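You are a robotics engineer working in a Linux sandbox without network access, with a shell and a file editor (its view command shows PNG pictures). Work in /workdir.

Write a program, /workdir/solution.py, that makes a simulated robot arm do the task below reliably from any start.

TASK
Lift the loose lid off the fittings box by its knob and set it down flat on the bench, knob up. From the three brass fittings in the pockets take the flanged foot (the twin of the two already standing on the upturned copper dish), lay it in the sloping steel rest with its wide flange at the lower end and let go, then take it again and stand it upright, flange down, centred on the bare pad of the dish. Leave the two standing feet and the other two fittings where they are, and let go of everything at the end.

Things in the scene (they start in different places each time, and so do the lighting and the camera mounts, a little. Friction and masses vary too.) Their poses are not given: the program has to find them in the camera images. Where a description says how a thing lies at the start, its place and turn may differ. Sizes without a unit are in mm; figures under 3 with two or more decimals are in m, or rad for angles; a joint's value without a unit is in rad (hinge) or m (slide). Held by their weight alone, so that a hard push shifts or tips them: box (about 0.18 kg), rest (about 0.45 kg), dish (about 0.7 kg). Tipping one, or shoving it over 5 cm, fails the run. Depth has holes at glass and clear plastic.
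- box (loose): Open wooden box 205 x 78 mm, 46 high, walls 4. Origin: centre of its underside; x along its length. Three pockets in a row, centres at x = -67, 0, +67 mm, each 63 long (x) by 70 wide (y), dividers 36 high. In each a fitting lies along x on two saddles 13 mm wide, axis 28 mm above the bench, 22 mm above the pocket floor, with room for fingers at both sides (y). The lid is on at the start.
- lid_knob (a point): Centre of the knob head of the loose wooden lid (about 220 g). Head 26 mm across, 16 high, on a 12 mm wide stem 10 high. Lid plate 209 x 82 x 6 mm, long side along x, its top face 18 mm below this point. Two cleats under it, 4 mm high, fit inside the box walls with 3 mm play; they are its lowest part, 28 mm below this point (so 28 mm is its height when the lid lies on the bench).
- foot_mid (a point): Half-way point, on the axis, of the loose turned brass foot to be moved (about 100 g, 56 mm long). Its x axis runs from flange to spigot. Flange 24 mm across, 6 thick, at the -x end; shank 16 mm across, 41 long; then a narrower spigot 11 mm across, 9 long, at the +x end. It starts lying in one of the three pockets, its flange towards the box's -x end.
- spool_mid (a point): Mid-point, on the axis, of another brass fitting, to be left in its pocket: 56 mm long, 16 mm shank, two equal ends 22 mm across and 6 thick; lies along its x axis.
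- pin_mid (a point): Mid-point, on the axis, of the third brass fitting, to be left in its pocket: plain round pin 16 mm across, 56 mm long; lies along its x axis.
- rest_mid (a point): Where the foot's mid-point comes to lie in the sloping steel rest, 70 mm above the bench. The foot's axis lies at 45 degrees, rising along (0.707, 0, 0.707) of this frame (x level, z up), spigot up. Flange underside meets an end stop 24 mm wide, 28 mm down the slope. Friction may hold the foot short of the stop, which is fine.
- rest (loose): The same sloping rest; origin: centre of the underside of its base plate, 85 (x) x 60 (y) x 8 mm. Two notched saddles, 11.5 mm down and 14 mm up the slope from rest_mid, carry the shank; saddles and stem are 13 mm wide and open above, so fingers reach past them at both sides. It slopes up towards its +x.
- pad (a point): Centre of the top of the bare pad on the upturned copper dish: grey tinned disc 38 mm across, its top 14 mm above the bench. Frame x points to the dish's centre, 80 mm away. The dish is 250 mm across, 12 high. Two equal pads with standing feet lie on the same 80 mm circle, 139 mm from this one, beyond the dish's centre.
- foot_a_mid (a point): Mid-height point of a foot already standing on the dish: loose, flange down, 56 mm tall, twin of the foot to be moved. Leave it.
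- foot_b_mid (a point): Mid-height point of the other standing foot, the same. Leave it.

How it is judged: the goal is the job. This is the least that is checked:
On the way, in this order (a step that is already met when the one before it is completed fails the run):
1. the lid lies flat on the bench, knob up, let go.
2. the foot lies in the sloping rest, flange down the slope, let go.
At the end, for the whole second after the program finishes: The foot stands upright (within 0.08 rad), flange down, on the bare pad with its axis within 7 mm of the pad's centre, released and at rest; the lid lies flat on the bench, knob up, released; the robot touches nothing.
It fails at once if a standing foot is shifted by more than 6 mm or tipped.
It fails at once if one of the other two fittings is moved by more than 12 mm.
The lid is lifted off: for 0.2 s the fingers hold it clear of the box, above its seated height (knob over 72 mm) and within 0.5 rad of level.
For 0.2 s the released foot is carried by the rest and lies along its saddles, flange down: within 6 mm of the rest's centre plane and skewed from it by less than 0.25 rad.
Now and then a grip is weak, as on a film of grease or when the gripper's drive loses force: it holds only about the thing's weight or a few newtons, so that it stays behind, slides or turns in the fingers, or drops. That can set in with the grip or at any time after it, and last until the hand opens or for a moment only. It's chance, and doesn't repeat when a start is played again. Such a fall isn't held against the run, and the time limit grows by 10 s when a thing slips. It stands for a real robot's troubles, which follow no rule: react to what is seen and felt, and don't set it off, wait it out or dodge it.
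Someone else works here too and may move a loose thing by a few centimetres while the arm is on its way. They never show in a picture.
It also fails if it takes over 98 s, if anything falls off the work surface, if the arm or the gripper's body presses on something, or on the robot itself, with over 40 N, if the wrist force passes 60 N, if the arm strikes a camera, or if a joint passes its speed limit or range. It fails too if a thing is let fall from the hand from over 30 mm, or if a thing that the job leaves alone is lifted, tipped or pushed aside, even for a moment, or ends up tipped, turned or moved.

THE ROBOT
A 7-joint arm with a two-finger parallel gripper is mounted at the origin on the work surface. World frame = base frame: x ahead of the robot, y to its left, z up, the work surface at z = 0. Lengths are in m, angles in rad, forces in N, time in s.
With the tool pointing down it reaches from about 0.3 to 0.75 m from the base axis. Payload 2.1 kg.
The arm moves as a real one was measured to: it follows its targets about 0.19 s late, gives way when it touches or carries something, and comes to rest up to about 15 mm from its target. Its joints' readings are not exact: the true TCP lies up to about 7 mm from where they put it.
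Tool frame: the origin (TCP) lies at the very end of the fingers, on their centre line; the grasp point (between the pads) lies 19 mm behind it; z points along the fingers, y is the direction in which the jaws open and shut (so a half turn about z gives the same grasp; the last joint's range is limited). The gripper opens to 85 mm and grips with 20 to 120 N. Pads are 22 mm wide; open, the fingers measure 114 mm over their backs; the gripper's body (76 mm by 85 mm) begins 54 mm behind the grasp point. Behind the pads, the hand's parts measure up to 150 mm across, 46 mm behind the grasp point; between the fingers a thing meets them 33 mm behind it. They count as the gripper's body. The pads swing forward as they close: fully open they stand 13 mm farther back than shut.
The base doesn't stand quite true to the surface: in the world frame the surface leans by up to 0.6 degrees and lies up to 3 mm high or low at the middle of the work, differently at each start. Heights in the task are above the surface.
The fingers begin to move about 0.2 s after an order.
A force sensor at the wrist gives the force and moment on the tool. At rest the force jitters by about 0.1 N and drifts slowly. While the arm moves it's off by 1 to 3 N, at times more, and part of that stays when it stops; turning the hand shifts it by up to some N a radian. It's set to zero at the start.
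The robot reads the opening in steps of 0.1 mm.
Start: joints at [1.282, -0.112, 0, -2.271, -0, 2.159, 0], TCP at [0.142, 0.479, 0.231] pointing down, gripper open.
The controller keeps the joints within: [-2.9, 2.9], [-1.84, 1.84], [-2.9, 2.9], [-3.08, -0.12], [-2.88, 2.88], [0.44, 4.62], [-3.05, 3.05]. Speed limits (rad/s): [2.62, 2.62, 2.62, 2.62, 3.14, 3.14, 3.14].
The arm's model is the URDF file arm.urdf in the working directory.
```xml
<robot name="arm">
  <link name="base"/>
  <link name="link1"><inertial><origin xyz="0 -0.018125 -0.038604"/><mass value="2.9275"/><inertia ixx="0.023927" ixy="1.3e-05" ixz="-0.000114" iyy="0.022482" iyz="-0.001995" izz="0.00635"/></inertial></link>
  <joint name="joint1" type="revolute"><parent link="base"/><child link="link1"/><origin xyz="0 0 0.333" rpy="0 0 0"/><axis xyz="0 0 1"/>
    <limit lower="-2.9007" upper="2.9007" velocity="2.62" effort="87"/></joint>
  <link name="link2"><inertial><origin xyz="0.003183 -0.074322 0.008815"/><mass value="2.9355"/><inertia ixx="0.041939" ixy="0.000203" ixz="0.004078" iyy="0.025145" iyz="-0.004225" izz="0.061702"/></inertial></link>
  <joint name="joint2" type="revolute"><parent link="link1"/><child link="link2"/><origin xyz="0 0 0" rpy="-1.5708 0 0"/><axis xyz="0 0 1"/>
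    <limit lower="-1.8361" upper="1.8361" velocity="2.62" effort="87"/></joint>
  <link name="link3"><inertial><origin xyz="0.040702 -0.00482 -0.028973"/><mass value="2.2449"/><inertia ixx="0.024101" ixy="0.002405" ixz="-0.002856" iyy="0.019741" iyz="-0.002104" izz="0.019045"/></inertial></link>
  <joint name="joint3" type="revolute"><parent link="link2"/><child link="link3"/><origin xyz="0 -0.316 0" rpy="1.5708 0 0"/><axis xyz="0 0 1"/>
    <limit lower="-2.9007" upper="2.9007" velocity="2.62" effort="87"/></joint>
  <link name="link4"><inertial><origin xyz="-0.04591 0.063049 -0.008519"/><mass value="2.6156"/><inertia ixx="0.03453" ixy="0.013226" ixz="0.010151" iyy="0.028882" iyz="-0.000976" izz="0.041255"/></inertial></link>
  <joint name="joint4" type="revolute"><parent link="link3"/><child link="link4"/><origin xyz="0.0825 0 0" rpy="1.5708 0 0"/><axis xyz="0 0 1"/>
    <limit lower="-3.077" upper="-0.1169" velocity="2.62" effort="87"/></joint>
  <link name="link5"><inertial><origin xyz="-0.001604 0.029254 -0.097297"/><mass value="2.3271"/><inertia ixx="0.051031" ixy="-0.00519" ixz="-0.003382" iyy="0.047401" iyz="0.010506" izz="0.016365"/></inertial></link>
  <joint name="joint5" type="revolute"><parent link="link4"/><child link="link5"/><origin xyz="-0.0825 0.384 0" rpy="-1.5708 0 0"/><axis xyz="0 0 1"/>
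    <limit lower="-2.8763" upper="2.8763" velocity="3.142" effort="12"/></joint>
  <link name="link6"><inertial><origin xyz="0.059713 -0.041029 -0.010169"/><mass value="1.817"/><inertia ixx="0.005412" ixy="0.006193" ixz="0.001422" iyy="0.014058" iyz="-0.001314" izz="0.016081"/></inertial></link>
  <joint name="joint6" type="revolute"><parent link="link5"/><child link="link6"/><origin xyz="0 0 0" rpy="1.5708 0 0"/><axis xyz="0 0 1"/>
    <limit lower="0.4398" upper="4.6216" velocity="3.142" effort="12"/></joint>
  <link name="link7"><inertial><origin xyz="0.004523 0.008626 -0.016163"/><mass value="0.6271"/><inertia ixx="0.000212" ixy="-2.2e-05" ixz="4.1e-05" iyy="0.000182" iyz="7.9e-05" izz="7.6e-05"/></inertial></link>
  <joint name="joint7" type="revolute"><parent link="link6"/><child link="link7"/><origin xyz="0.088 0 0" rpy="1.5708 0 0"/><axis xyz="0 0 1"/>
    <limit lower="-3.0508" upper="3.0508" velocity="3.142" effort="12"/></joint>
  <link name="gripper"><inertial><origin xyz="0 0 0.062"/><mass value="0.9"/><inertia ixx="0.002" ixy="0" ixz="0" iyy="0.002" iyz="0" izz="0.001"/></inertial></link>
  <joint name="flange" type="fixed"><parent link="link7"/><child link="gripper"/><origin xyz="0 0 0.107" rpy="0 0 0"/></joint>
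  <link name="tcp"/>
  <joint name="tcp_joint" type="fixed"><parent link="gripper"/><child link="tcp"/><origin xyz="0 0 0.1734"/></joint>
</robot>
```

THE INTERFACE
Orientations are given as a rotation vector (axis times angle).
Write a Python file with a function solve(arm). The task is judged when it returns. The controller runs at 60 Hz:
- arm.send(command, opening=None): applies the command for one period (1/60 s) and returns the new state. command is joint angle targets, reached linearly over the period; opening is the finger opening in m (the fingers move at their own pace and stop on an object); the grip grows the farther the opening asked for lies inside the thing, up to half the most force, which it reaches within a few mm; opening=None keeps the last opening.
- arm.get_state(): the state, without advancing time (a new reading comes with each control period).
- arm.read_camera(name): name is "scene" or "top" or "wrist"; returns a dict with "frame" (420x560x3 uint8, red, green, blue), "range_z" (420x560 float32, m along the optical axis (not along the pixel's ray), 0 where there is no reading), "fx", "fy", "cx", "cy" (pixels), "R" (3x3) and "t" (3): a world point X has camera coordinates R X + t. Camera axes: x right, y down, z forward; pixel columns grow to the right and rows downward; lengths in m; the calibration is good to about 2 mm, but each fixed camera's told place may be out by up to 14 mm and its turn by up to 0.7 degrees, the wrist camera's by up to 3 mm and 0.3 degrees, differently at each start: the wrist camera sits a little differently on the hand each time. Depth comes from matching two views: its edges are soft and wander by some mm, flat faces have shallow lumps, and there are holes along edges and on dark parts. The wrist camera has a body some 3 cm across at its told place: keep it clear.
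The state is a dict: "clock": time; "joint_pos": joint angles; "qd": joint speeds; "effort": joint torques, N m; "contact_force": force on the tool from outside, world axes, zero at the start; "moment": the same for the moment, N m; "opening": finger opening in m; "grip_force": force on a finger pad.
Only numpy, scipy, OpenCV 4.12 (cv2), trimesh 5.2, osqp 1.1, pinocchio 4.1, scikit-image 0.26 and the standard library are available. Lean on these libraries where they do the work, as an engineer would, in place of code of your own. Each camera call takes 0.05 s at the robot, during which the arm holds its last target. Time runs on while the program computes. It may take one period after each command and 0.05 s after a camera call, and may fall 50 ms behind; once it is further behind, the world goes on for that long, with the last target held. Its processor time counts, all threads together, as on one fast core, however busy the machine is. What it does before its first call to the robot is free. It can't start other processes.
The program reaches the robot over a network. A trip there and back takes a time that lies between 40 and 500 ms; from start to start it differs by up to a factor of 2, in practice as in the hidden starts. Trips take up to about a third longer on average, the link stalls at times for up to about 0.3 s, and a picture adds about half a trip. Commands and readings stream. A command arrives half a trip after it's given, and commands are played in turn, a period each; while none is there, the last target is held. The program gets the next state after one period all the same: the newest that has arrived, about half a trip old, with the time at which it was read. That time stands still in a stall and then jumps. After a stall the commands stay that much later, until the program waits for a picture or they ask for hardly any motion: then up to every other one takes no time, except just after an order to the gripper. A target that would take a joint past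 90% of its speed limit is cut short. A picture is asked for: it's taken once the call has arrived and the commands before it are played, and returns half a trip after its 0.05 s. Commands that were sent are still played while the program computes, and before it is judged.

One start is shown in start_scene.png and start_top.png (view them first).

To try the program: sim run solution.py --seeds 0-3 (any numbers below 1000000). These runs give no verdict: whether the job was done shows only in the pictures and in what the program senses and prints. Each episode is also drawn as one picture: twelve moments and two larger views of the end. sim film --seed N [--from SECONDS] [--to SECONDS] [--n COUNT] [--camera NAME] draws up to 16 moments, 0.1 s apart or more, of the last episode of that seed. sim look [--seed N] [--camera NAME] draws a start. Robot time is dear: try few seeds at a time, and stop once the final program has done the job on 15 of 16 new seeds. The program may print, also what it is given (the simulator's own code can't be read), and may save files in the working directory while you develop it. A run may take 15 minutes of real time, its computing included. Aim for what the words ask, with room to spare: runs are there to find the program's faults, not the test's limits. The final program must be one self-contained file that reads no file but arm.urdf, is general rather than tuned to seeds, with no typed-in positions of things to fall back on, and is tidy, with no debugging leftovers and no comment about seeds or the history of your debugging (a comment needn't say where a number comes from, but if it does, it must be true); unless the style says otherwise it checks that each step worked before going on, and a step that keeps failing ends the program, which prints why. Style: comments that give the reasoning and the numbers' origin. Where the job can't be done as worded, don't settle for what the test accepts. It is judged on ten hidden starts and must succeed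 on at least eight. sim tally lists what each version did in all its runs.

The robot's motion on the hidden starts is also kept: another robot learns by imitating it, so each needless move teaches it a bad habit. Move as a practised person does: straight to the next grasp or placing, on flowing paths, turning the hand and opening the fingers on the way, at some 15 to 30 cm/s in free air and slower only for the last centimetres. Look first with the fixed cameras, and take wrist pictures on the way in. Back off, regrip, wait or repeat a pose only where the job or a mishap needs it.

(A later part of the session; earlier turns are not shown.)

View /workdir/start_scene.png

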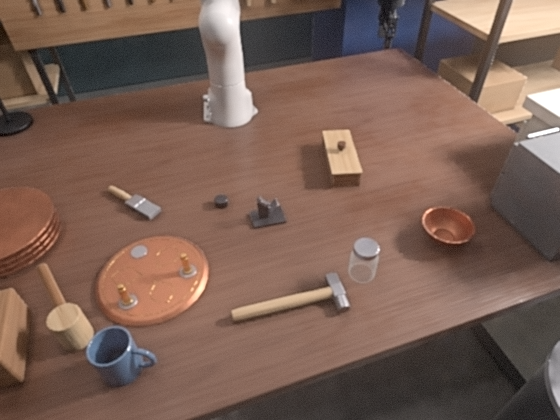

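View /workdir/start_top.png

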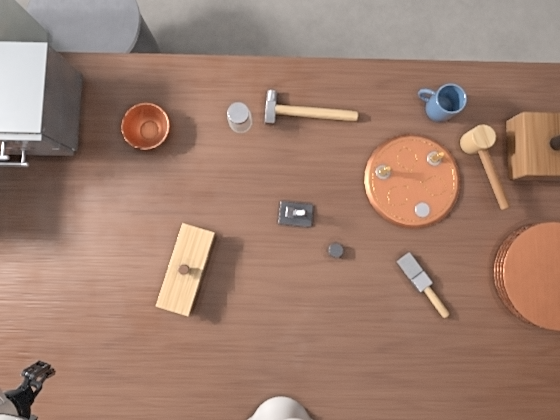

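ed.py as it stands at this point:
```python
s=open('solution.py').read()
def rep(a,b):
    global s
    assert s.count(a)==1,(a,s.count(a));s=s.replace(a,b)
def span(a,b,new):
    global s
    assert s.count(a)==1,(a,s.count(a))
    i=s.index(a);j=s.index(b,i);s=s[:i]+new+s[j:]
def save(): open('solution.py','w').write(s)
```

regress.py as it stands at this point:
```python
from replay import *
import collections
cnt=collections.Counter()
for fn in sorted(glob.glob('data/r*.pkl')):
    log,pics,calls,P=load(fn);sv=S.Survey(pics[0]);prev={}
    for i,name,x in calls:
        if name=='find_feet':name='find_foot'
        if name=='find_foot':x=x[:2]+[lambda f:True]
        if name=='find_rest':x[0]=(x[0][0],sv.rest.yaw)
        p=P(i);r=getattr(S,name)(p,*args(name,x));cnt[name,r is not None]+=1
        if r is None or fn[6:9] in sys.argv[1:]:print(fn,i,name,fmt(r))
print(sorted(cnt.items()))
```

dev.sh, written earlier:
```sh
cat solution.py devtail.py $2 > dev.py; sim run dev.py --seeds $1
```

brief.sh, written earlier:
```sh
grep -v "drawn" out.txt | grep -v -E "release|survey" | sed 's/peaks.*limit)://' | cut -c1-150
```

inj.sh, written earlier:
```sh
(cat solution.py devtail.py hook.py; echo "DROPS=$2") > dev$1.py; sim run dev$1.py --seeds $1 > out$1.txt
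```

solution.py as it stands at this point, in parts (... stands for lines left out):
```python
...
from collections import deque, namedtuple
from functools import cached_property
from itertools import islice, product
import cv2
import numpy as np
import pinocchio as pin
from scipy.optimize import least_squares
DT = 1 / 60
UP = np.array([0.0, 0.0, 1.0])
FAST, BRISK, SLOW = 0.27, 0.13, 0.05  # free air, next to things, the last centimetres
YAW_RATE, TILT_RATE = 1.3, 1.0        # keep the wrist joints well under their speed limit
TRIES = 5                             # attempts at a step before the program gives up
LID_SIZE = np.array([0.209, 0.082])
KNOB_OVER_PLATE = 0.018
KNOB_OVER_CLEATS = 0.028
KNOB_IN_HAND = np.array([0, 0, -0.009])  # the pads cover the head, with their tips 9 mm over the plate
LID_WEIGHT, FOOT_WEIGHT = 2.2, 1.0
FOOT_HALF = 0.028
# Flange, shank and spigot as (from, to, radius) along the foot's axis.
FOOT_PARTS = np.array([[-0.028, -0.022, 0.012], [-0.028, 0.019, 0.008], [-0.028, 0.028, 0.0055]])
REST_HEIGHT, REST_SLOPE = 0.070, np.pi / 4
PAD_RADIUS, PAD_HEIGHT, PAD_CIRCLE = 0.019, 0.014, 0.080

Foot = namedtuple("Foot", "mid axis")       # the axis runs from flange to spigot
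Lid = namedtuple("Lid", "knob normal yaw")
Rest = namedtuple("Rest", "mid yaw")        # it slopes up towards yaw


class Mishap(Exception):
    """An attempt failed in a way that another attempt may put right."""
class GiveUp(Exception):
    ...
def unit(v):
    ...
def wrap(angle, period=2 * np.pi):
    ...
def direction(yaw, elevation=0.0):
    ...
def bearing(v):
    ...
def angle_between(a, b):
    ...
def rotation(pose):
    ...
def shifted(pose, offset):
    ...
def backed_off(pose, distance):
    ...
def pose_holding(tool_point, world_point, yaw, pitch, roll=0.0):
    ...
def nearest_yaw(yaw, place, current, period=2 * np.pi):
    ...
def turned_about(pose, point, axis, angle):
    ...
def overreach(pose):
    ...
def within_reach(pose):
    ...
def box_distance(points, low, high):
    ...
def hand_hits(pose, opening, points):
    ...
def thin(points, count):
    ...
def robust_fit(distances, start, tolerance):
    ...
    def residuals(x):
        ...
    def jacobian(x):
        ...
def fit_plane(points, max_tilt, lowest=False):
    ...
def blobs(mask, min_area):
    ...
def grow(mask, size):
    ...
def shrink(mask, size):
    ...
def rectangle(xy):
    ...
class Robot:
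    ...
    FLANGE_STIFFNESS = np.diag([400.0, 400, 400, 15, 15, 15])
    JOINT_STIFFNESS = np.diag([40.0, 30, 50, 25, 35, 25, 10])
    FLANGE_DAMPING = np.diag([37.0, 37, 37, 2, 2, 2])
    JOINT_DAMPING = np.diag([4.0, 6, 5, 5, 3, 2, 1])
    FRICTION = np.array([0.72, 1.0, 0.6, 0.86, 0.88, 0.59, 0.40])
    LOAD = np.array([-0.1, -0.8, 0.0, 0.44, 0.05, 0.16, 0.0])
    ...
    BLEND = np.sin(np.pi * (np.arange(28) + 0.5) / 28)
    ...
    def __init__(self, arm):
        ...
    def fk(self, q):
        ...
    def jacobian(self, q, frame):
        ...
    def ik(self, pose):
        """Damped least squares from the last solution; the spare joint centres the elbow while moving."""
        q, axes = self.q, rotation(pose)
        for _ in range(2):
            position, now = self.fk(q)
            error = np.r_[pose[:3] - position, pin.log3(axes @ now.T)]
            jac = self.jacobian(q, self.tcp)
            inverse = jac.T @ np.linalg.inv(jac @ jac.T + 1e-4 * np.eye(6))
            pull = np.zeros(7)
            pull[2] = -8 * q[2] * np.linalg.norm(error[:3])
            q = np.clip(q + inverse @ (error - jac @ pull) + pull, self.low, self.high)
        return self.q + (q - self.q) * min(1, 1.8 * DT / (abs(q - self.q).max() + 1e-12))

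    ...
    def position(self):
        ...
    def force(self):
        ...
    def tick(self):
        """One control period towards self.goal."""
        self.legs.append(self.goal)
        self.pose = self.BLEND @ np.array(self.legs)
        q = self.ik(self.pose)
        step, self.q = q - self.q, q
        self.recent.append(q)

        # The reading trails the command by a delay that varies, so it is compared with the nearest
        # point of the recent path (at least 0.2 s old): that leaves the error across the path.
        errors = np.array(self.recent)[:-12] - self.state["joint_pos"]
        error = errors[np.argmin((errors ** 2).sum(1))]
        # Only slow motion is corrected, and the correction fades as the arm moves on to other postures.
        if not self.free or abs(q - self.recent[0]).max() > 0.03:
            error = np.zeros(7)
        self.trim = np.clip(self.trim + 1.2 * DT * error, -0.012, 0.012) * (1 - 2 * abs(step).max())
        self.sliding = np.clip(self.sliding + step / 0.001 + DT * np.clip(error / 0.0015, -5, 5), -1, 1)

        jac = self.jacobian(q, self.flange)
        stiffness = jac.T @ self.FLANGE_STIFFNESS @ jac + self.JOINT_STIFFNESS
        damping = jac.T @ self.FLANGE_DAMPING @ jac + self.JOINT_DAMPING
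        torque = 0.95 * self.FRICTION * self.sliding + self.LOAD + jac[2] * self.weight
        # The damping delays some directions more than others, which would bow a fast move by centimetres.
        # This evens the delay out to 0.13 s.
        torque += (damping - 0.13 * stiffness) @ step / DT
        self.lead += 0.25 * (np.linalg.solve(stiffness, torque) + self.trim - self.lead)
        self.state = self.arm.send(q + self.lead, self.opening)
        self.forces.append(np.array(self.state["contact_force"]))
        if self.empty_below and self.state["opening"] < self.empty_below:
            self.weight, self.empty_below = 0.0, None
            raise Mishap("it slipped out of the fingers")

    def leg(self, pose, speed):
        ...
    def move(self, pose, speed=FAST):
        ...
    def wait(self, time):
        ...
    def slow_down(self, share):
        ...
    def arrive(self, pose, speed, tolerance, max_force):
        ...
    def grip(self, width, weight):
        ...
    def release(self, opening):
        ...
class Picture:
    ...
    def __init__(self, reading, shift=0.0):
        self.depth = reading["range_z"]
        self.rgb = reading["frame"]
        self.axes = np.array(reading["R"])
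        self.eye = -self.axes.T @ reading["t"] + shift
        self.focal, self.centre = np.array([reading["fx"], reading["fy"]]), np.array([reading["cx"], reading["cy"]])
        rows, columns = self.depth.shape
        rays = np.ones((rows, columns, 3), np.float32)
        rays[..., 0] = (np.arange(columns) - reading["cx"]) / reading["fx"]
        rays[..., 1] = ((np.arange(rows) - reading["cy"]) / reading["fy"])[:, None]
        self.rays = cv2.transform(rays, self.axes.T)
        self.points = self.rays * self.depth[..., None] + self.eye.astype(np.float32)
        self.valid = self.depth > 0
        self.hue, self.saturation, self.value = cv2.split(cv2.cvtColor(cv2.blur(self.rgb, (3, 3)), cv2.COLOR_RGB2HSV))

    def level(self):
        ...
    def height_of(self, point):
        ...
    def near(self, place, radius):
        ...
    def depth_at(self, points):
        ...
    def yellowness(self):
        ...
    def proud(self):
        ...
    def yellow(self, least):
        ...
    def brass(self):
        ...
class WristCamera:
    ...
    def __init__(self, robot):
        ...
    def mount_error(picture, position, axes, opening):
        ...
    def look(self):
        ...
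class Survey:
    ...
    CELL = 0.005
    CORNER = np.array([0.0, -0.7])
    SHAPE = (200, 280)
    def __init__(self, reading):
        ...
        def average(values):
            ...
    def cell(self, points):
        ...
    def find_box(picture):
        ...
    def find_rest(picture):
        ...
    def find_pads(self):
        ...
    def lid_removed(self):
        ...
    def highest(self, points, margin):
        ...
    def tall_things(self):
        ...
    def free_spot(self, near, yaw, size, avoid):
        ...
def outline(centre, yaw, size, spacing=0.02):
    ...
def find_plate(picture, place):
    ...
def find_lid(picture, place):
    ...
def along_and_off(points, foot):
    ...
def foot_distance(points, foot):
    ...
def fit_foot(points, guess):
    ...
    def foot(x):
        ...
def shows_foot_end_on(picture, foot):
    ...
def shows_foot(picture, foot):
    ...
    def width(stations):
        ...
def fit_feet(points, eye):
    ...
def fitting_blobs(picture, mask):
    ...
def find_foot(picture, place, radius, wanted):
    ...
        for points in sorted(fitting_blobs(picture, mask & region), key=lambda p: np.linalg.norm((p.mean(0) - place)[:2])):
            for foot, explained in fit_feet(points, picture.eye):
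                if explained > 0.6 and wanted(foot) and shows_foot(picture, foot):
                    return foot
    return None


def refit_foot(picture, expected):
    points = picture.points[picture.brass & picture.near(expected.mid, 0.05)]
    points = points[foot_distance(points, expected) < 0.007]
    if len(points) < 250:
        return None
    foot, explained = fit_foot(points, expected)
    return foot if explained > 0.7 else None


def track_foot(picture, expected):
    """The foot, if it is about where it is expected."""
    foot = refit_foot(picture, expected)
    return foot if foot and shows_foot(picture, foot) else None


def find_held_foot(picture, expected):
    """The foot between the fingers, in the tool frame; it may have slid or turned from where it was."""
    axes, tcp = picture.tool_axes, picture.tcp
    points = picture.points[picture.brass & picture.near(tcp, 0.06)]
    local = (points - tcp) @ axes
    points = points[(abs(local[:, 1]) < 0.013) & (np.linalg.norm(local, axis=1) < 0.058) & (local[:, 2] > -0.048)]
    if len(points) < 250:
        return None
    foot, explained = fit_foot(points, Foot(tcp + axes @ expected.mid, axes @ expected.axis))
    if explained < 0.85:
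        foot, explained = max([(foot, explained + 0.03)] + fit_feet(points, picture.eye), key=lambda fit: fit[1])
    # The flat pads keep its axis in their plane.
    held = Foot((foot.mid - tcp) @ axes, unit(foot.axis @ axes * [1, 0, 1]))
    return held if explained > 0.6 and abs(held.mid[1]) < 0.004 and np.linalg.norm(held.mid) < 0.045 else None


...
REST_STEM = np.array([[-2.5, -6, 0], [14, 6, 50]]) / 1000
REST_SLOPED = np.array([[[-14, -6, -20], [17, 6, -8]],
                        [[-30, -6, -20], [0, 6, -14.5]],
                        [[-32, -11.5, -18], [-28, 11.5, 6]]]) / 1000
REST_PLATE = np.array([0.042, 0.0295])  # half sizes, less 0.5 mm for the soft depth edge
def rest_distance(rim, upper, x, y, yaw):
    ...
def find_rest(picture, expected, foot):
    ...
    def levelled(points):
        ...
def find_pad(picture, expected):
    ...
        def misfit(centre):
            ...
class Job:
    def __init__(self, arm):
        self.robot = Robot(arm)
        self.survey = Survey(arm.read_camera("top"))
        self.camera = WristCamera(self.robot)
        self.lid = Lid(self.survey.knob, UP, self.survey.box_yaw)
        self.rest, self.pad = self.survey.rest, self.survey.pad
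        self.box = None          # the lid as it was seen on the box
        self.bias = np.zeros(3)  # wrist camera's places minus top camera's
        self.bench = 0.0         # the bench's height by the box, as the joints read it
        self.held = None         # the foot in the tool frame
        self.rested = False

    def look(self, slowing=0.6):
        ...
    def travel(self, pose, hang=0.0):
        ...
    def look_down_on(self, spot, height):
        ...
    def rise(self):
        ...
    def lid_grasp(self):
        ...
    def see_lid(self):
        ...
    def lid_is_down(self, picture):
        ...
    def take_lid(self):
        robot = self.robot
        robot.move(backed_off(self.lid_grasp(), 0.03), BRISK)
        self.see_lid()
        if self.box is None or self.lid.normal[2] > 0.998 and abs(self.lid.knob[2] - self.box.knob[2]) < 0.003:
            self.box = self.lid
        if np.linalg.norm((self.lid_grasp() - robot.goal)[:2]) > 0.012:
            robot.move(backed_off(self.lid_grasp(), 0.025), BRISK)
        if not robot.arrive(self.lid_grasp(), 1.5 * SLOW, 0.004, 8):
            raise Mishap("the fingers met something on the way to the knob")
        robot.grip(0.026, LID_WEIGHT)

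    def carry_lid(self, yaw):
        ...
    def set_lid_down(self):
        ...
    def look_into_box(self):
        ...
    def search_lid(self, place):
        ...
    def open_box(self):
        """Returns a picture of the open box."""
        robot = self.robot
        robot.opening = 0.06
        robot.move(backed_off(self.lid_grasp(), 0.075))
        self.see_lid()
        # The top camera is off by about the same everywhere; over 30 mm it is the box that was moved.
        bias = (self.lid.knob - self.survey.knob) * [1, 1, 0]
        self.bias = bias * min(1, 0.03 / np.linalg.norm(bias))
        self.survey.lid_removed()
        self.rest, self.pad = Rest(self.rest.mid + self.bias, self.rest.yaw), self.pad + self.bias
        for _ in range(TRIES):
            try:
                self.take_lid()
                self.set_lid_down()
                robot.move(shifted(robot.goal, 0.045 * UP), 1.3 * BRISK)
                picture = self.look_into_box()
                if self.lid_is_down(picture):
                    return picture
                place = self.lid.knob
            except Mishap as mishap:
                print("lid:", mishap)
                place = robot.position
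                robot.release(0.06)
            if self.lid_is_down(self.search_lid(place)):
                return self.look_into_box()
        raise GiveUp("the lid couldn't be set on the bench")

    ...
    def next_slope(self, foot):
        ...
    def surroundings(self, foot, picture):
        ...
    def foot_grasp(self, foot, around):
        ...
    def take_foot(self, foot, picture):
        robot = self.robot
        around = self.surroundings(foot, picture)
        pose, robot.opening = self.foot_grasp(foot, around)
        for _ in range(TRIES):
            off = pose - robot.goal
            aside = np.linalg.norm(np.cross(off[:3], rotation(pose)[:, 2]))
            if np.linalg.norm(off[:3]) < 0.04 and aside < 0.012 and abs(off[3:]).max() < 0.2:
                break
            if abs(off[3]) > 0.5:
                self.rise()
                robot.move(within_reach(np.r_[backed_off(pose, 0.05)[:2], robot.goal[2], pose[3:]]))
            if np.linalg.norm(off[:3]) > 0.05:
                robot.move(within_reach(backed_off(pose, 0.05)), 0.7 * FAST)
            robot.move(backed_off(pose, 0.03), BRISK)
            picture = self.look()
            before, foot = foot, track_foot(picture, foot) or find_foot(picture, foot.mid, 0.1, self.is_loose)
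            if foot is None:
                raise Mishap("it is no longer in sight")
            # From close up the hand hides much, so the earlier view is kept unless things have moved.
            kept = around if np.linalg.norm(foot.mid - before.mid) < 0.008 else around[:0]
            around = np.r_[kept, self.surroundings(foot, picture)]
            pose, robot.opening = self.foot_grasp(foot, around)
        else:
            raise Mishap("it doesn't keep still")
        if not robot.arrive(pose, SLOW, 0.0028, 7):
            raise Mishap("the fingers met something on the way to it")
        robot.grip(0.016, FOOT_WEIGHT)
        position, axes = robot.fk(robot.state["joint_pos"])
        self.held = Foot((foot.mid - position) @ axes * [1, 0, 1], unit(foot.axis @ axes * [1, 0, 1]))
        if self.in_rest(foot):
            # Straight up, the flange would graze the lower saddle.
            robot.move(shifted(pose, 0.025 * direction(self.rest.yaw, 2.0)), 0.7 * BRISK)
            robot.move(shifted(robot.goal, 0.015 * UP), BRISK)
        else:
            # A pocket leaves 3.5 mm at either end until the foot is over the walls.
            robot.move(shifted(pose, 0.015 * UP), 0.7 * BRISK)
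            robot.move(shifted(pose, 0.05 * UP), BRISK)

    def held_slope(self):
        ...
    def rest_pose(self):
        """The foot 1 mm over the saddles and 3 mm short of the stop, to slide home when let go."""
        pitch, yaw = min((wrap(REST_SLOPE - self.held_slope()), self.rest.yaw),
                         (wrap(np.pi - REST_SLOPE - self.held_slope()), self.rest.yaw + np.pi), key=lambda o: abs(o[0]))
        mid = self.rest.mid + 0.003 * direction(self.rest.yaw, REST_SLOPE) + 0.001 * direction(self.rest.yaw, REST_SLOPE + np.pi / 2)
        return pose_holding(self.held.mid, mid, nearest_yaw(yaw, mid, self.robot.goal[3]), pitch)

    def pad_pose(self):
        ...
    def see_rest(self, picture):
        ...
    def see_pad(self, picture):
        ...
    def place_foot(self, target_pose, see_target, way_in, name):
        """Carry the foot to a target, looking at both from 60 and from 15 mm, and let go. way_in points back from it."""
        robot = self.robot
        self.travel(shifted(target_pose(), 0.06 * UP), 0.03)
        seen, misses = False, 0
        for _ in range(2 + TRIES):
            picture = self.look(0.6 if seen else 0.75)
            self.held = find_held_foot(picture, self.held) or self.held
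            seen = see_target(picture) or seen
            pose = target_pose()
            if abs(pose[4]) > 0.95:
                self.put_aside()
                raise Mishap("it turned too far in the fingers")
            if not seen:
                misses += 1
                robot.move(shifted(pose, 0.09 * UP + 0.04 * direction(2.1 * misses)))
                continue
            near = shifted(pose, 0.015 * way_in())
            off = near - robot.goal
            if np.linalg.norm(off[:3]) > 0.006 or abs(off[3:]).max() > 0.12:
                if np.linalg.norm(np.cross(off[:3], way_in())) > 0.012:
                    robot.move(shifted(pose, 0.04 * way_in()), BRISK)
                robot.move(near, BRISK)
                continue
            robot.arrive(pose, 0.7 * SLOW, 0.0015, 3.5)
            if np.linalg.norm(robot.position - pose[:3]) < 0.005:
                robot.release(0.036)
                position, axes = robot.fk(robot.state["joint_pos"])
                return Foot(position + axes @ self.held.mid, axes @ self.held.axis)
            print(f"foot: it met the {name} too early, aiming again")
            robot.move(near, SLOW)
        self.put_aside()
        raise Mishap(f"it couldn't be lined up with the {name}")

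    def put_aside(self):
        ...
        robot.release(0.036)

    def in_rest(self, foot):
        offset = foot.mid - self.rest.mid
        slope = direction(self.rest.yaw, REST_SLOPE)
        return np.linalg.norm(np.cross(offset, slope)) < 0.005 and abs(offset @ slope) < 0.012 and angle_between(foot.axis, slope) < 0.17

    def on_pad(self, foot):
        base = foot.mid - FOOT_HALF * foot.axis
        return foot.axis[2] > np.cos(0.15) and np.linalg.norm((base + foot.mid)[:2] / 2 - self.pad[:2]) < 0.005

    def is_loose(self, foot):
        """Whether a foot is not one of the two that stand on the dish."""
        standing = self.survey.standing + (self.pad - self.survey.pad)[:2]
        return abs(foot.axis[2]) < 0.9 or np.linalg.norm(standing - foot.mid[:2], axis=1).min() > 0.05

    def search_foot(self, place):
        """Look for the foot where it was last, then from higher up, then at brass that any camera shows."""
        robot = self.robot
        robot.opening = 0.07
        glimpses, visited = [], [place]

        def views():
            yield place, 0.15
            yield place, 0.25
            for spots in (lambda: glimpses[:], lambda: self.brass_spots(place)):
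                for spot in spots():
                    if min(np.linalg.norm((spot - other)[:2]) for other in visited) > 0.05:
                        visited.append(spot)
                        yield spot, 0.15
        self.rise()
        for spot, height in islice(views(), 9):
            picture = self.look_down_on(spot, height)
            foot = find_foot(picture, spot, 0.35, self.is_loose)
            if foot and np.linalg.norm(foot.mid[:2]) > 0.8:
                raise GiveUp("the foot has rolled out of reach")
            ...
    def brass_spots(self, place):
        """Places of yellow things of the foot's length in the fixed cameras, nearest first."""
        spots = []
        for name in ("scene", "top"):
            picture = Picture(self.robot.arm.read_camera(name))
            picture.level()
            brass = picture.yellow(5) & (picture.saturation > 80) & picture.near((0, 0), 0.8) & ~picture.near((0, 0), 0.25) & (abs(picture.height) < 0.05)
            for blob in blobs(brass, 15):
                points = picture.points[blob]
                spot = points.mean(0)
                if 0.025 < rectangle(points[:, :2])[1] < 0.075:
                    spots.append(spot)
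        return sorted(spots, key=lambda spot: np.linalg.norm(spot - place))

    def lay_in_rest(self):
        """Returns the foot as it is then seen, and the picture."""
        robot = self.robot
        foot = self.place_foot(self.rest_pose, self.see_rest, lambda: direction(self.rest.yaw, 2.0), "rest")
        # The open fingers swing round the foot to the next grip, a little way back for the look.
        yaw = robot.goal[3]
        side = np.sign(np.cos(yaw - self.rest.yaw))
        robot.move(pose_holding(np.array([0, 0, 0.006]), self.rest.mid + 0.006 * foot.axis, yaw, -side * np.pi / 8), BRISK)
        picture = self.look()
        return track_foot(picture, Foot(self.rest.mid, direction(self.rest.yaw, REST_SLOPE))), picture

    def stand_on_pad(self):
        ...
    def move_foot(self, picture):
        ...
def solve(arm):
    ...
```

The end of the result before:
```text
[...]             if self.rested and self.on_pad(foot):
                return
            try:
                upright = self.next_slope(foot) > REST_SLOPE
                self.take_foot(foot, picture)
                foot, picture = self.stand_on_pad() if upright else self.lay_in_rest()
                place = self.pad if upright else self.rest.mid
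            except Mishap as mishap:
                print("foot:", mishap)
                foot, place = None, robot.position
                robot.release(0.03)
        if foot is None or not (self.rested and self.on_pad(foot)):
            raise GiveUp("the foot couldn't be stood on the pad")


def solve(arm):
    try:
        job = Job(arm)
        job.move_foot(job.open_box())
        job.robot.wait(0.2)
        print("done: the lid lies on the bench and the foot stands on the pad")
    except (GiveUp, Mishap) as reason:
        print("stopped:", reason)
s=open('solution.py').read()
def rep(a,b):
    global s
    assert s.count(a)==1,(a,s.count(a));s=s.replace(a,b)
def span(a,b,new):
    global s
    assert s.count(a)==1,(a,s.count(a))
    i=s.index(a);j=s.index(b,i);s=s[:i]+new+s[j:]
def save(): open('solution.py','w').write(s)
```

```bash
cd /workdir && cp solution.py solution_before_tidy.bak && grep -n "refit_foot" *.py | grep -v solution; cat > e_tidy.py <<'EOF'
from ed import *
rep('''REST_HEIGHT, REST_SLOPE = 0.070, np.pi / 4
''','''REST_HEIGHT, REST_SLOPE = 0.070, np.pi / 4
REST_WAY_IN = 2.0  # elevation of the way in and out; straight up, the flange would graze the lower saddle
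MAX_PITCH = 0.95   # leaning further, the gripper's body would come down among the things on the bench
''')
rep('''            # Straight up, the flange would graze the lower saddle.
            robot.move(shifted(pose, 0.025 * direction(self.rest.yaw, 2.0)), 0.7 * BRISK)''','''            robot.move(shifted(pose, 0.025 * direction(self.rest.yaw, REST_WAY_IN)), 0.7 * BRISK)''')
rep("lambda: direction(self.rest.yaw, 2.0)","lambda: direction(self.rest.yaw, REST_WAY_IN)")
rep("if abs(pose[4]) > 0.95:","if abs(pose[4]) > MAX_PITCH:")
rep('''        return self.q + (q - self.q) * min(1, 1.8 * DT''','''        # 1.8 rad/s is about two thirds of the lowest joint speed limit.
        return self.q + (q - self.q) * min(1, 1.8 * DT''')
rep('''        torque = 0.95 * self.FRICTION''','''        # A little less than the whole friction is made up, so that a joint doesn't creep past its target.
        torque = 0.95 * self.FRICTION''')
rep('''        mid = self.rest.mid + 0.003 * direction(self.rest.yaw, REST_SLOPE) + 0.001 * direction(self.rest.yaw, REST_SLOPE + np.pi / 2)
''','''        up_slope, off_slope = direction(self.rest.yaw, REST_SLOPE), direction(self.rest.yaw, REST_SLOPE + np.pi / 2)
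        mid = self.rest.mid + 0.003 * up_slope + 0.001 * off_slope
''')
rep('''        return np.linalg.norm(np.cross(offset, slope)) < 0.005 and abs(offset @ slope) < 0.012 and angle_between(foot.axis, slope) < 0.17
''','''        on_saddles = np.linalg.norm(np.cross(offset, slope)) < 0.005 and abs(offset @ slope) < 0.012
        return on_saddles and angle_between(foot.axis, slope) < 0.17
''')
rep('''    def on_pad(self, foot):
''','''    def on_pad(self, foot):
        """Within 5 of the 7 mm allowed. Standing free it is upright, so the angle only has to rule out leaning."""
''')
rep('''            brass = picture.yellow(5) & (picture.saturation > 80) & picture.near((0, 0), 0.8) & ~picture.near((0, 0), 0.25) & (abs(picture.height) < 0.05)
            for blob in blobs(brass, 15):
                points = picture.points[blob]
                spot = points.mean(0)
                if 0.025 < rectangle(points[:, :2])[1] < 0.075:
                    spots.append(spot)
''','''            in_reach = picture.near((0, 0), 0.8) & ~picture.near((0, 0), 0.25) & (abs(picture.height) < 0.05)
            for blob in blobs(in_reach & picture.yellow(5) & (picture.saturation > 80), 15):
                points = picture.points[blob]
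                if 0.025 < rectangle(points[:, :2])[1] < 0.075:
                    spots.append(points.mean(0))
''')
span('def refit_foot','def find_held_foot','''def track_foot(picture, expected):
    """The foot, if it is about where it is expected."""
    points = picture.points[picture.brass & picture.near(expected.mid, 0.05)]
    points = points[foot_distance(points, expected) < 0.007]
    if len(points) < 250:
        return None
    foot, explained = fit_foot(points, expected)
    return foot if explained > 0.7 and shows_foot(picture, foot) else None


''')
rep('''        self.valid = self.depth > 0
''','''        self.valid = self.depth > 0
        self.tcp = self.tool_axes = self.hand = None  # wrist pictures only: the tool's pose and the hand's pixels
''')
rep('''        if self.box is None or self.lid.normal[2] > 0.998 and abs(self.lid.knob[2] - self.box.knob[2]) < 0.003:
''','''        # A lid that is level and at its seated height still shows where the box is.
        if self.lid.normal[2] > 0.998 and abs(self.lid.knob[2] - self.box.knob[2]) < 0.003:
''')
rep('''        self.box = None          # the lid as it was seen on the box
''','''        self.box = self.lid      # the lid as it was seen on the box
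''')
rep('''        self.see_lid()
        # The top camera is off''','''        self.see_lid()
        self.box = self.lid
        # The top camera is off''')
rep('''        def views():
            yield place, 0.15
            yield place, 0.25
            for spots in (lambda: glimpses[:], lambda: self.brass_spots(place)):
                for spot in spots():
                    if min(np.linalg.norm((spot - other)[:2]) for other in visited) > 0.05:
                        visited.append(spot)
                        yield spot, 0.15
''','''        def unvisited(spots):
            for spot in spots:
                if min(np.linalg.norm((spot - other)[:2]) for other in visited) > 0.05:
                    visited.append(spot)
                    yield spot, 0.15

        def views():
            yield place, 0.15
            yield place, 0.25
            yield from unvisited(list(glimpses))
            yield from unvisited(self.brass_spots(place))
''')
save()
EOF
python3 e_tidy.py && awk 'length>125{print FILENAME": "FNR": "length}' solution.py; python3 -m pyflakes solution.py 2>&1 | head; cat dev.sh brief.sh inj.sh
```

```text
dev.py:710:def refit_foot(picture, expected):
dev.py:721:    foot = refit_foot(picture, expected)
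dev12.py:710:def refit_foot(picture, expected):
dev12.py:721:    foot = refit_foot(picture, expected)
dev13.py:710:def refit_foot(picture, expected):
dev13.py:721:    foot = refit_foot(picture, expected)
dev14.py:710:def refit_foot(picture, expected):
dev14.py:721:    foot = refit_foot(picture, expected)
dev15.py:724:def refit_foot(picture, expected):
dev15.py:735:    foot = refit_foot(picture, expected)
dev16.py:734:def refit_foot(picture, expected):
dev16.py:745:    foot = refit_foot(picture, expected)
dev17.py:724:def refit_foot(picture, expected):
dev17.py:735:    foot = refit_foot(picture, expected)
dev18.py:724:def refit_foot(picture, expected):
dev18.py:735:    foot = refit_foot(picture, expected)
dev19.py:734:def refit_foot(picture, expected):
dev19.py:745:    foot = refit_foot(picture, expected)
dev20.py:734:def refit_foot(picture, expected):
dev20.py:745:    foot = refit_foot(picture, expected)
dev21.py:734:def refit_foot(picture, expected):
dev21.py:745:    foot = refit_foot(picture, expected)
cat solution.py devtail.py $2 > dev.py; sim run dev.py --seeds $1
grep -v "drawn" out.txt | grep -v -E "release|survey" | sed 's/peaks.*limit)://' | cut -c1-150
(cat solution.py devtail.py hook.py; echo "DROPS=$2") > dev$1.py; sim run dev$1.py --seeds $1 > out$1.txt
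```

```bash
cd /workdir && (python3 regress.py 2>&1 | tail -15); sh inj.sh 19 "{1:(.022,.35,.006)}"; cat out19.txt | cut -c1-170
```

```text
data/r485_393.pkl 14 find_rest None
data/r485_393.pkl 15 find_rest None
data/r485_393.pkl 16 find_rest None
data/r485_393.pkl 17 find_rest None
data/r485_393.pkl 18 find_rest None
data/r509_350.pkl 4 find_lid None
data/r509_350.pkl 4 find_lid None
data/r540_395.pkl 5 find_foot None
data/r547_454.pkl 14 find_held_foot None
data/r588_386.pkl 8 find_held_foot None
data/r588_386.pkl 15 find_held_foot None
data/r592_180.pkl 13 find_foot None
data/r618_214.pkl 5 find_foot None
data/r620_370.pkl 5 find_lid None
[(('find_foot', False), 4), (('find_foot', True), 41), (('find_held_foot', False), 4), (('find_held_foot', True), 100), (('find_lid', False), 3), (('find_lid', True), 66), (('find_pad', True), 64), (('find_rest', False), 7), (('find_rest', True), 78), (('track_foot', True), 79)]
seed 19: ran (42.85 s)
  peaks (forces smoothed over 0.04 s; joint_speed as a share of its limit): {'wrist_N': 4.79, 'joint_speed': 0.56}
  printed:
    survey ([509.3 350.8 70.0] 2.884 ([478.3 62.4 70.0] -1.899) [593.8 -265.0 14.0]) shift [-0.4 -2.5 0.0]
    id 509_350
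    2.0 p2 find_lid ([503.3 338.1 75.9] [-0.017 -0.001 1.000] 2.897)
    2.8 p3 find_lid ([503.4 337.5 75.5] [-0.017 -0.002 1.000] 2.887)
    3.9    arrive 1.09s err [-0.9 -1.7 3.0] open 60.0 grip 0 pitch 0.00 True
    4.5    grip 0.60s err [-0.2 -1.2 -1.0] open 23.6 grip 60 pitch 0.00 None
    lid: it slipped out of the fingers
    6.2    release 0.42s err [18.8 10.0 2.7] open 19.6 grip 0 pitch 0.00 None
    7.4 p4 find_lid None
    7.4 p4 find_lid None
    8.6 p5 find_lid ([500.6 331.6 76.7] [-0.007 0.051 0.999] 2.890)
    9.8 p6 find_lid ([498.7 334.5 77.6] [-0.003 0.053 0.999] 2.897)
    10.9    arrive 1.09s err [-0.9 -1.7 2.5] open 60.0 grip 0 pitch 0.00 True
    11.5    grip 0.60s err [-0.1 -0.7 -0.8] open 23.8 grip 59 pitch 0.00 None
    lid: it slipped out of the fingers
    12.7    release 0.40s err [25.4 13.7 1.3] open 17.0 grip 0 pitch 0.00 None
    13.9 p7 find_lid ([500.0 332.0 77.0] [-0.005 0.055 0.998] 2.885)
    14.7 p8 find_lid ([499.0 333.7 77.3] [-0.003 0.055 0.999] 2.898)
    15.8    arrive 1.09s err [-1.0 -1.6 2.6] open 60.0 grip 0 pitch 0.00 True
    16.4    grip 0.60s err [-0.1 -0.7 -0.8] open 23.8 grip 59 pitch 0.00 None
    lid: it slipped out of the fingers
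    17.6    release 0.40s err [25.2 13.8 1.5] open 17.0 grip 0 pitch 0.00 None
    18.9 p9 find_lid ([499.4 332.4 77.0] [-0.004 0.056 0.998] 2.893)
    19.7 p10 find_lid ([498.6 334.1 77.3] [-0.003 0.054 0.999] 2.893)
    20.8    arrive 1.09s err [-1.0 -1.7 2.5] open 60.0 grip 0 pitch 0.00 True
    21.4    grip 0.60s err [-0.2 -0.6 -0.8] open 23.8 grip 59 pitch 0.00 None
    24.4    arrive 0.95s err [-0.1 -0.9 2.6] open 23.8 grip 59 pitch -0.00 True
    24.7    release 0.35s err [1.0 -0.0 1.6] open 33.3 grip 0 pitch -0.00 None
    26.2 p12 find_foot ([506.3 337.0 32.4] [0.970 -0.243 0.015])
    27.1 p13 track_foot ([503.8 336.9 32.0] [0.968 -0.250 0.019])
    28.4    arrive 1.28s err [1.4 -1.3 2.3] open 30.0 grip 0 pitch -0.38 True
    28.9    grip 0.47s err [0.6 -0.2 -0.7] open 13.6 grip 60 pitch -0.38 None
    31.2 p14 find_held_foot ([3.0 0.2 -8.6] [0.919 0.000 -0.395])
    31.2 p14 find_rest ([470.5 46.7 73.3] -1.956)
    32.1 p15 find_held_foot ([3.3 0.3 -8.7] [0.917 0.000 -0.400])
    32.1 p15 find_rest ([470.4 46.9 73.2] -1.947)
    33.2    arrive 1.07s err [0.0 0.6 2.7] open 13.6 grip 60 pitch 0.37 True
    33.5    release 0.35s err [-0.2 -0.2 0.1] open 23.2 grip 0 pitch 0.37 None
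    34.6 p16 track_foot ([468.7 47.1 72.1] [-0.269 -0.653 0.708])
    34.6 p16 find_rest ([469.0 47.3 72.8] -1.941)
    35.6    arrive 1.03s err [-0.9 -0.1 2.6] open 30.0 grip 0 pitch -0.39 True
    36.1    grip 0.47s err [0.2 0.4 -0.3] open 13.9 grip 58 pitch -0.39 None
    38.2 p17 find_held_foot ([-2.9 -0.0 -4.9] [0.380 0.000 -0.925])
    38.2 p17 find_pad [583.0 -289.2 17.6]
    39.0 p18 find_held_foot ([-2.9 0.3 -5.0] [0.384 -0.000 -0.923])
    39.0 p18 find_pad [582.2 -286.8 17.7]
    40.1    arrive 1.08s err [-0.5 0.2 3.0] open 13.9 grip 58 pitch 0.39 True
    40.4    release 0.35s err [-0.4 0.3 0.6] open 23.4 grip 0 pitch 0.39 None
    41.1 p19 find_pad [582.3 -288.1 17.8]
    41.1 p19 track_foot ([582.0 -286.6 45.7] [-0.007 0.007 1.000])
    done: the lid lies on the bench and the foot stands on the pad
seed 19 drawn, picture: /workdir/pics/film_33_19.png
1 run
```

```bash
cd /workdir && cat hook.py; cat devtail.py | head -70
```

View /workdir/pics/film_33_19.png

```text
def HOOK(a):
    st=dict(n=0,t=None,d=None);g=Robot.grip;snd=a.send
    def grip(s,*x):
        g(s,*x);st['n']+=1
        if st['n'] in DROPS: st['d'],st['len'],e=DROPS[st['n']];st['p']=s.pose[:3].copy();st['o']=s.state['opening']+e
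    Robot.grip=grip
    def send(q,o=None):
        if st['d'] and np.linalg.norm(ROB[0].pose[:3]-st['p'])>st['d']: st['t']=len(a.log);st['d']=None
        if st['t'] and len(a.log)<st['t']+st['len']*60 and o==0: o=st['o']
        return snd(q,o)
    a.send=send

import pickle,os,traceback
np.set_printoptions(precision=4,suppress=True,linewidth=200)
_solve=solve
class Rec:
    def __init__(s,arm): s.arm=arm;s.log=[];s.pics=[];s.tag='';s.calls=[];s.t=0
    def get_state(s): return s.arm.get_state()
    def send(s,q,opening=None):
        st=s.arm.send(q,opening);s.t=st['clock'];s.log.append((np.array(q),opening,st,ROB[0].pose.copy()));return st
    def read_camera(s,n):
        c=s.arm.read_camera(n);s.pics.append(dict(c,name=n,i=len(s.log),state=s.arm.get_state(),tag=s.tag))
        if len(s.pics)>2:
            for k,p in enumerate(s.pics):
                if 'saved' not in p: p['saved']=1;pickle.dump(p,open(f'data/p{s.id}_{k}.pk','wb'))
            pickle.dump(([],None,s.calls),open(f'data/r{s.id}.pkl','wb'))
        return c
ROB=[None]
def fmt(o):
    if isinstance(o,(tuple,list)): return '('+' '.join(fmt(x) for x in o)+')'
    if isinstance(o,np.ndarray): return '['+' '.join('%.1f'%(x*1000) if np.linalg.norm(o)<.98 else '%.3f'%x for x in o)+']'
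    return '%.3f'%o if isinstance(o,float) else str(o)
def solve(arm):
    a=Rec(arm);g=globals();depth=[0]
    def tr(name):
        f=g[name]
        def w(p,*x):
            depth[0]+=1;o=f(p,*x);depth[0]-=1
            if not depth[0]: print('%.1f p%d'%(a.t,len(a.pics)-1),name,fmt(o));a.calls.append((len(a.pics)-1,name,[tuple(i) if isinstance(i,tuple) else i for i in x if not callable(i)]))
            return o
        g[name]=w
    for n in('find_lid','find_foot','track_foot','find_held_foot','find_rest','find_pad'):tr(n)
    def trm(name):
        f=getattr(Robot,name)
        def w(s,*x):
            t=a.t
            try: o=f(s,*x);return o
            finally: print('%.1f   '%a.t,name,'%.2fs'%(a.t-t),'err',fmt(s.position-(x[0][:3] if name=='arrive' else s.goal[:3])),'open %.1f grip %.0f'%(s.state['opening']*1e3,s.state['grip_force']),'pitch %.2f'%s.goal[4],locals().get('o'))
        setattr(Robot,name,w)
    for n in('arrive','grip','release'):trm(n)
    ri=Robot.__init__
    def init(s,x): ROB[0]=s;ri(s,x)
    Robot.__init__=init
    ji=Job.__init__
    def jinit(s,x): ji(s,x);v=s.survey;print('survey',fmt((v.knob,v.box_yaw,v.rest,v.pad)),'shift',fmt(s.camera.shift));a.id='%d_%d'%(v.knob[0]*1e3,v.knob[1]*1e3);print('id',a.id)
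    Job.__init__=jinit
    a.id='x'
    HOOK(a)
    try:_solve(a)
    except Exception: print(traceback.format_exc())
    pickle.dump((a.log,None,a.calls),open(f'data/r{a.id}.pkl','wb'))
def HOOK(a): pass
```

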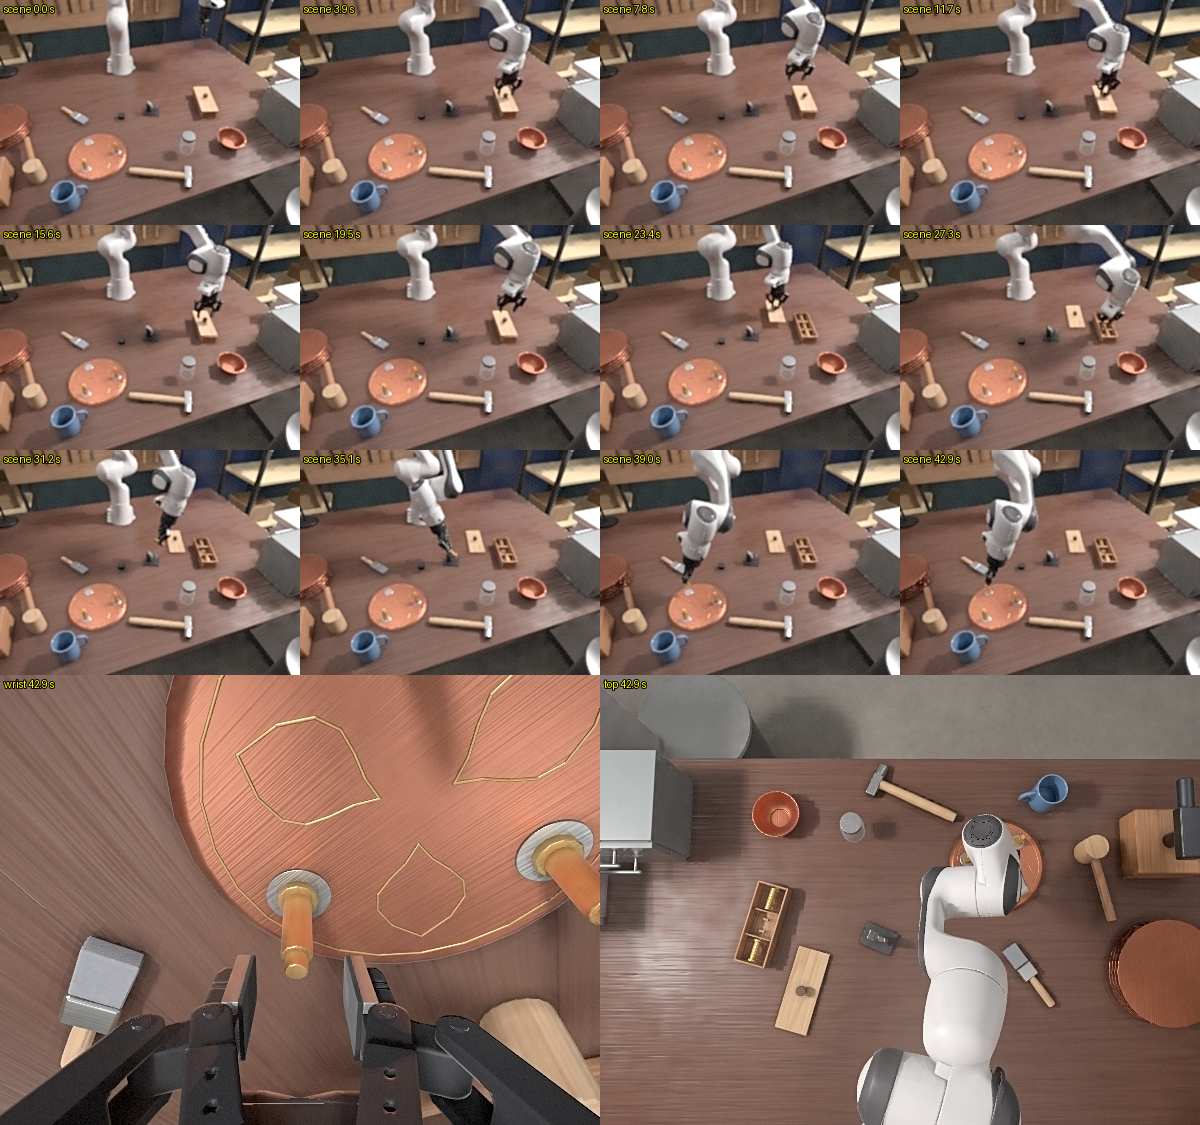

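```bash
cd /workdir && python3 - <<'EOF'
import pickle,numpy as np
log=pickle.load(open('data/r509_350.pkl','rb'))[0]
for a,b in((4.3,6.0),(11.3,12.5),(16.2,17.4),(21.2,22.3)):
    print()
    for q,o,s,p in log[::5]:
        if a<s['clock']<b: print('%.2f'%s['clock'],o,'open %.1f grip %.1f'%(s['opening']*1e3,s['grip_force']),np.round(s['contact_force'],1),np.round(p[:3]*1e3))
EOF
```

```text

4.36 0.0 open 35.5 grip 0.0 [ 0.6 -1.1 -0. ] [503. 338.  67.]
4.44 0.0 open 23.8 grip 61.2 [-0.5 -1.1  1.6] [503. 338.  67.]
4.53 0.0 open 23.6 grip 59.0 [ 0.  -1.2 -0.2] [503. 338.  67.]
4.61 0.0 open 23.6 grip 59.1 [-0.1 -1.4  0.5] [503. 338.  67.]
4.69 0.0 open 23.6 grip 59.1 [ 0.3 -1.2  0.6] [503. 338.  69.]
4.78 0.0 open 23.6 grip 59.1 [ 0.1 -1.3 -0.1] [503. 338.  72.]
4.86 0.0 open 23.6 grip 58.9 [ 0.5 -1.3 -2.5] [503. 338.  78.]
4.94 0.0 open 23.6 grip 58.9 [ 0.8 -1.5 -3. ] [503. 337.  84.]
5.03 0.029647 open 23.6 grip 58.9 [ 0.6 -1.2 -4. ] [499. 335.  90.]
5.11 0.029647 open 23.6 grip 58.9 [-0.  -1.5 -3.1] [491. 331.  93.]
5.19 0.029647 open 23.6 grip 58.9 [ 0.7 -1.4 -3.3] [479. 325.  95.]
5.28 0.029647 open 24.3 grip 38.8 [ 1.2 -0.8 -1. ] [464. 317.  96.]
5.36 0.0 open 29.6 grip 0.0 [ 1.7 -0.8  0.1] [448. 308.  96.]
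5.44 0.0 open 29.6 grip 0.0 [ 1.1 -0.7  0. ] [433. 300.  96.]
5.53 0.0 open 29.6 grip 0.0 [ 1.4 -0.3  0.5] [417. 292.  96.]
5.61 0.0 open 29.6 grip 0.0 [-0.7 -1.2 -1.6] [401. 283.  96.]
5.69 0.0 open 20.0 grip 0.0 [ 0.8 -0.9 -0.3] [385. 275.  96.]
5.78 0.06 open 7.6 grip 0.0 [-0.8 -1.7 -0.8] [370. 267.  95.]
5.86 0.06 open 0.1 grip 0.0 [-1.   0.8  1.3] [355. 259.  95.]
5.94 0.06 open 0.0 grip 0.0 [-0.8 -0.9  0.8] [344. 253.  95.]

11.34 0.0 open 40.6 grip 0.0 [ 0.8 -1.4 -0.2] [499. 335.  69.]
11.43 0.0 open 28.0 grip 0.2 [ 0.5 -1.5  0.3] [499. 335.  69.]
11.51 0.0 open 23.8 grip 59.2 [ 0.6 -0.6  1.7] [499. 335.  69.]
11.59 0.0 open 23.8 grip 59.0 [ 0.6 -1.   0.7] [499. 335.  69.]
11.68 0.0 open 23.8 grip 59.2 [ 0.  -1.1  3.1] [499. 335.  70.]
11.76 0.0 open 25.6 grip 9.2 [ 0.4 -1.3 -0.3] [499. 335.  73.]
11.84 0.0 open 25.8 grip 6.6 [ 0.6 -1.9 -0.9] [499. 335.  78.]
11.93 0.0 open 25.8 grip 6.0 [ 0.4 -1.4 -1.2] [498. 334.  84.]
12.01 0.0 open 25.8 grip 5.5 [ 0.  -1.6 -1.6] [494. 332.  89.]
12.09 0.0 open 25.8 grip 4.3 [ 0.   0.1 -0.5] [486. 328.  93.]
12.18 0.0 open 25.1 grip 6.3 [ 1.3 -1.3 -1.8] [474. 321.  95.]
12.26 0.0 open 16.9 grip 0.0 [ 1.3 -1.  -1.3] [460. 312.  95.]
12.34 0.06 open 3.4 grip 0.0 [ 1.  -1.1 -1.1] [444. 304.  95.]
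12.43 0.06 open 0.0 grip 0.0 [ 1.3  0.4 -0.9] [429. 296.  95.]

16.24 0.0 open 38.1 grip 0.0 [ 0.3 -1.  -0.6] [499. 334.  68.]
16.32 0.0 open 25.6 grip 12.0 [ 0.2 -3.1  5.4] [499. 334.  68.]
16.41 0.0 open 23.8 grip 58.9 [ 0.5 -1.2 -0.3] [499. 334.  68.]
16.49 0.0 open 23.8 grip 58.9 [ 0.6 -1.1  0.5] [499. 334.  69.]
16.57 0.0 open 23.8 grip 59.2 [-0.  -1.1  2.8] [499. 334.  70.]
16.66 0.0 open 24.8 grip 25.9 [-0.  -1.1  0.7] [499. 334.  73.]
16.74 0.0 open 24.9 grip 25.0 [ 0.5 -1.5 -0.9] [499. 334.  79.]
16.82 0.0 open 24.9 grip 24.1 [-0.1 -1.2 -2.6] [498. 333.  85.]
16.91 0.0 open 24.9 grip 23.7 [ 0.4 -1.4 -3.1] [493. 330.  90.]
16.99 0.0 open 24.9 grip 20.5 [ 0.5 -0.6 -3.3] [484. 326.  93.]
17.07 0.0 open 24.8 grip 14.0 [ 0.7 -0.6 -2.3] [472. 318.  95.]
17.16 0.0 open 18.8 grip 0.0 [ 1.3 -1.1  0.3] [457. 310.  95.]
17.24 0.06 open 5.3 grip 0.0 [ 1.2 -0.4 -0. ] [441. 301.  95.]
17.32 0.06 open 0.0 grip 0.0 [ 0.7 -2.2 -2. ] [426. 293.  95.]

21.23 0.0 open 30.5 grip 0.3 [1.  0.1 0.2] [499. 334.  68.]
21.32 0.0 open 23.8 grip 58.8 [ 1.1 -1.3 -0.6] [499. 334.  68.]
21.40 0.0 open 23.8 grip 58.9 [ 0.7 -1.2  0.4] [499. 334.  68.]
21.48 0.0 open 23.8 grip 58.9 [ 0.9 -1.1  0.5] [499. 334.  69.]
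21.57 0.0 open 23.8 grip 58.9 [ 0.9 -1.1  0.7] [499. 334.  72.]
21.65 0.0 open 23.8 grip 58.8 [ 1.1 -1.1 -1.4] [499. 334.  76.]
21.73 0.0 open 23.8 grip 58.9 [ 0.9 -1.5 -2.7] [498. 334.  82.]
21.82 0.0 open 23.8 grip 58.9 [ 0.5 -1.6 -3.5] [495. 332.  88.]
21.90 0.0 open 23.8 grip 58.9 [ 0.8 -1.4 -2.8] [488. 328.  92.]
21.98 0.0 open 23.8 grip 58.9 [ 1.4 -2.3 -2.5] [477. 322.  94.]
22.07 0.0 open 23.8 grip 58.9 [ 0.9 -1.6 -1.8] [463. 314.  95.]
22.15 0.0 open 23.8 grip 58.9 [ 2.4 -1.5 -2.1] [447. 305.  95.]
22.23 0.0 open 23.8 grip 58.9 [ 1.5  0.3 -3.1] [431. 296.  95.]
```

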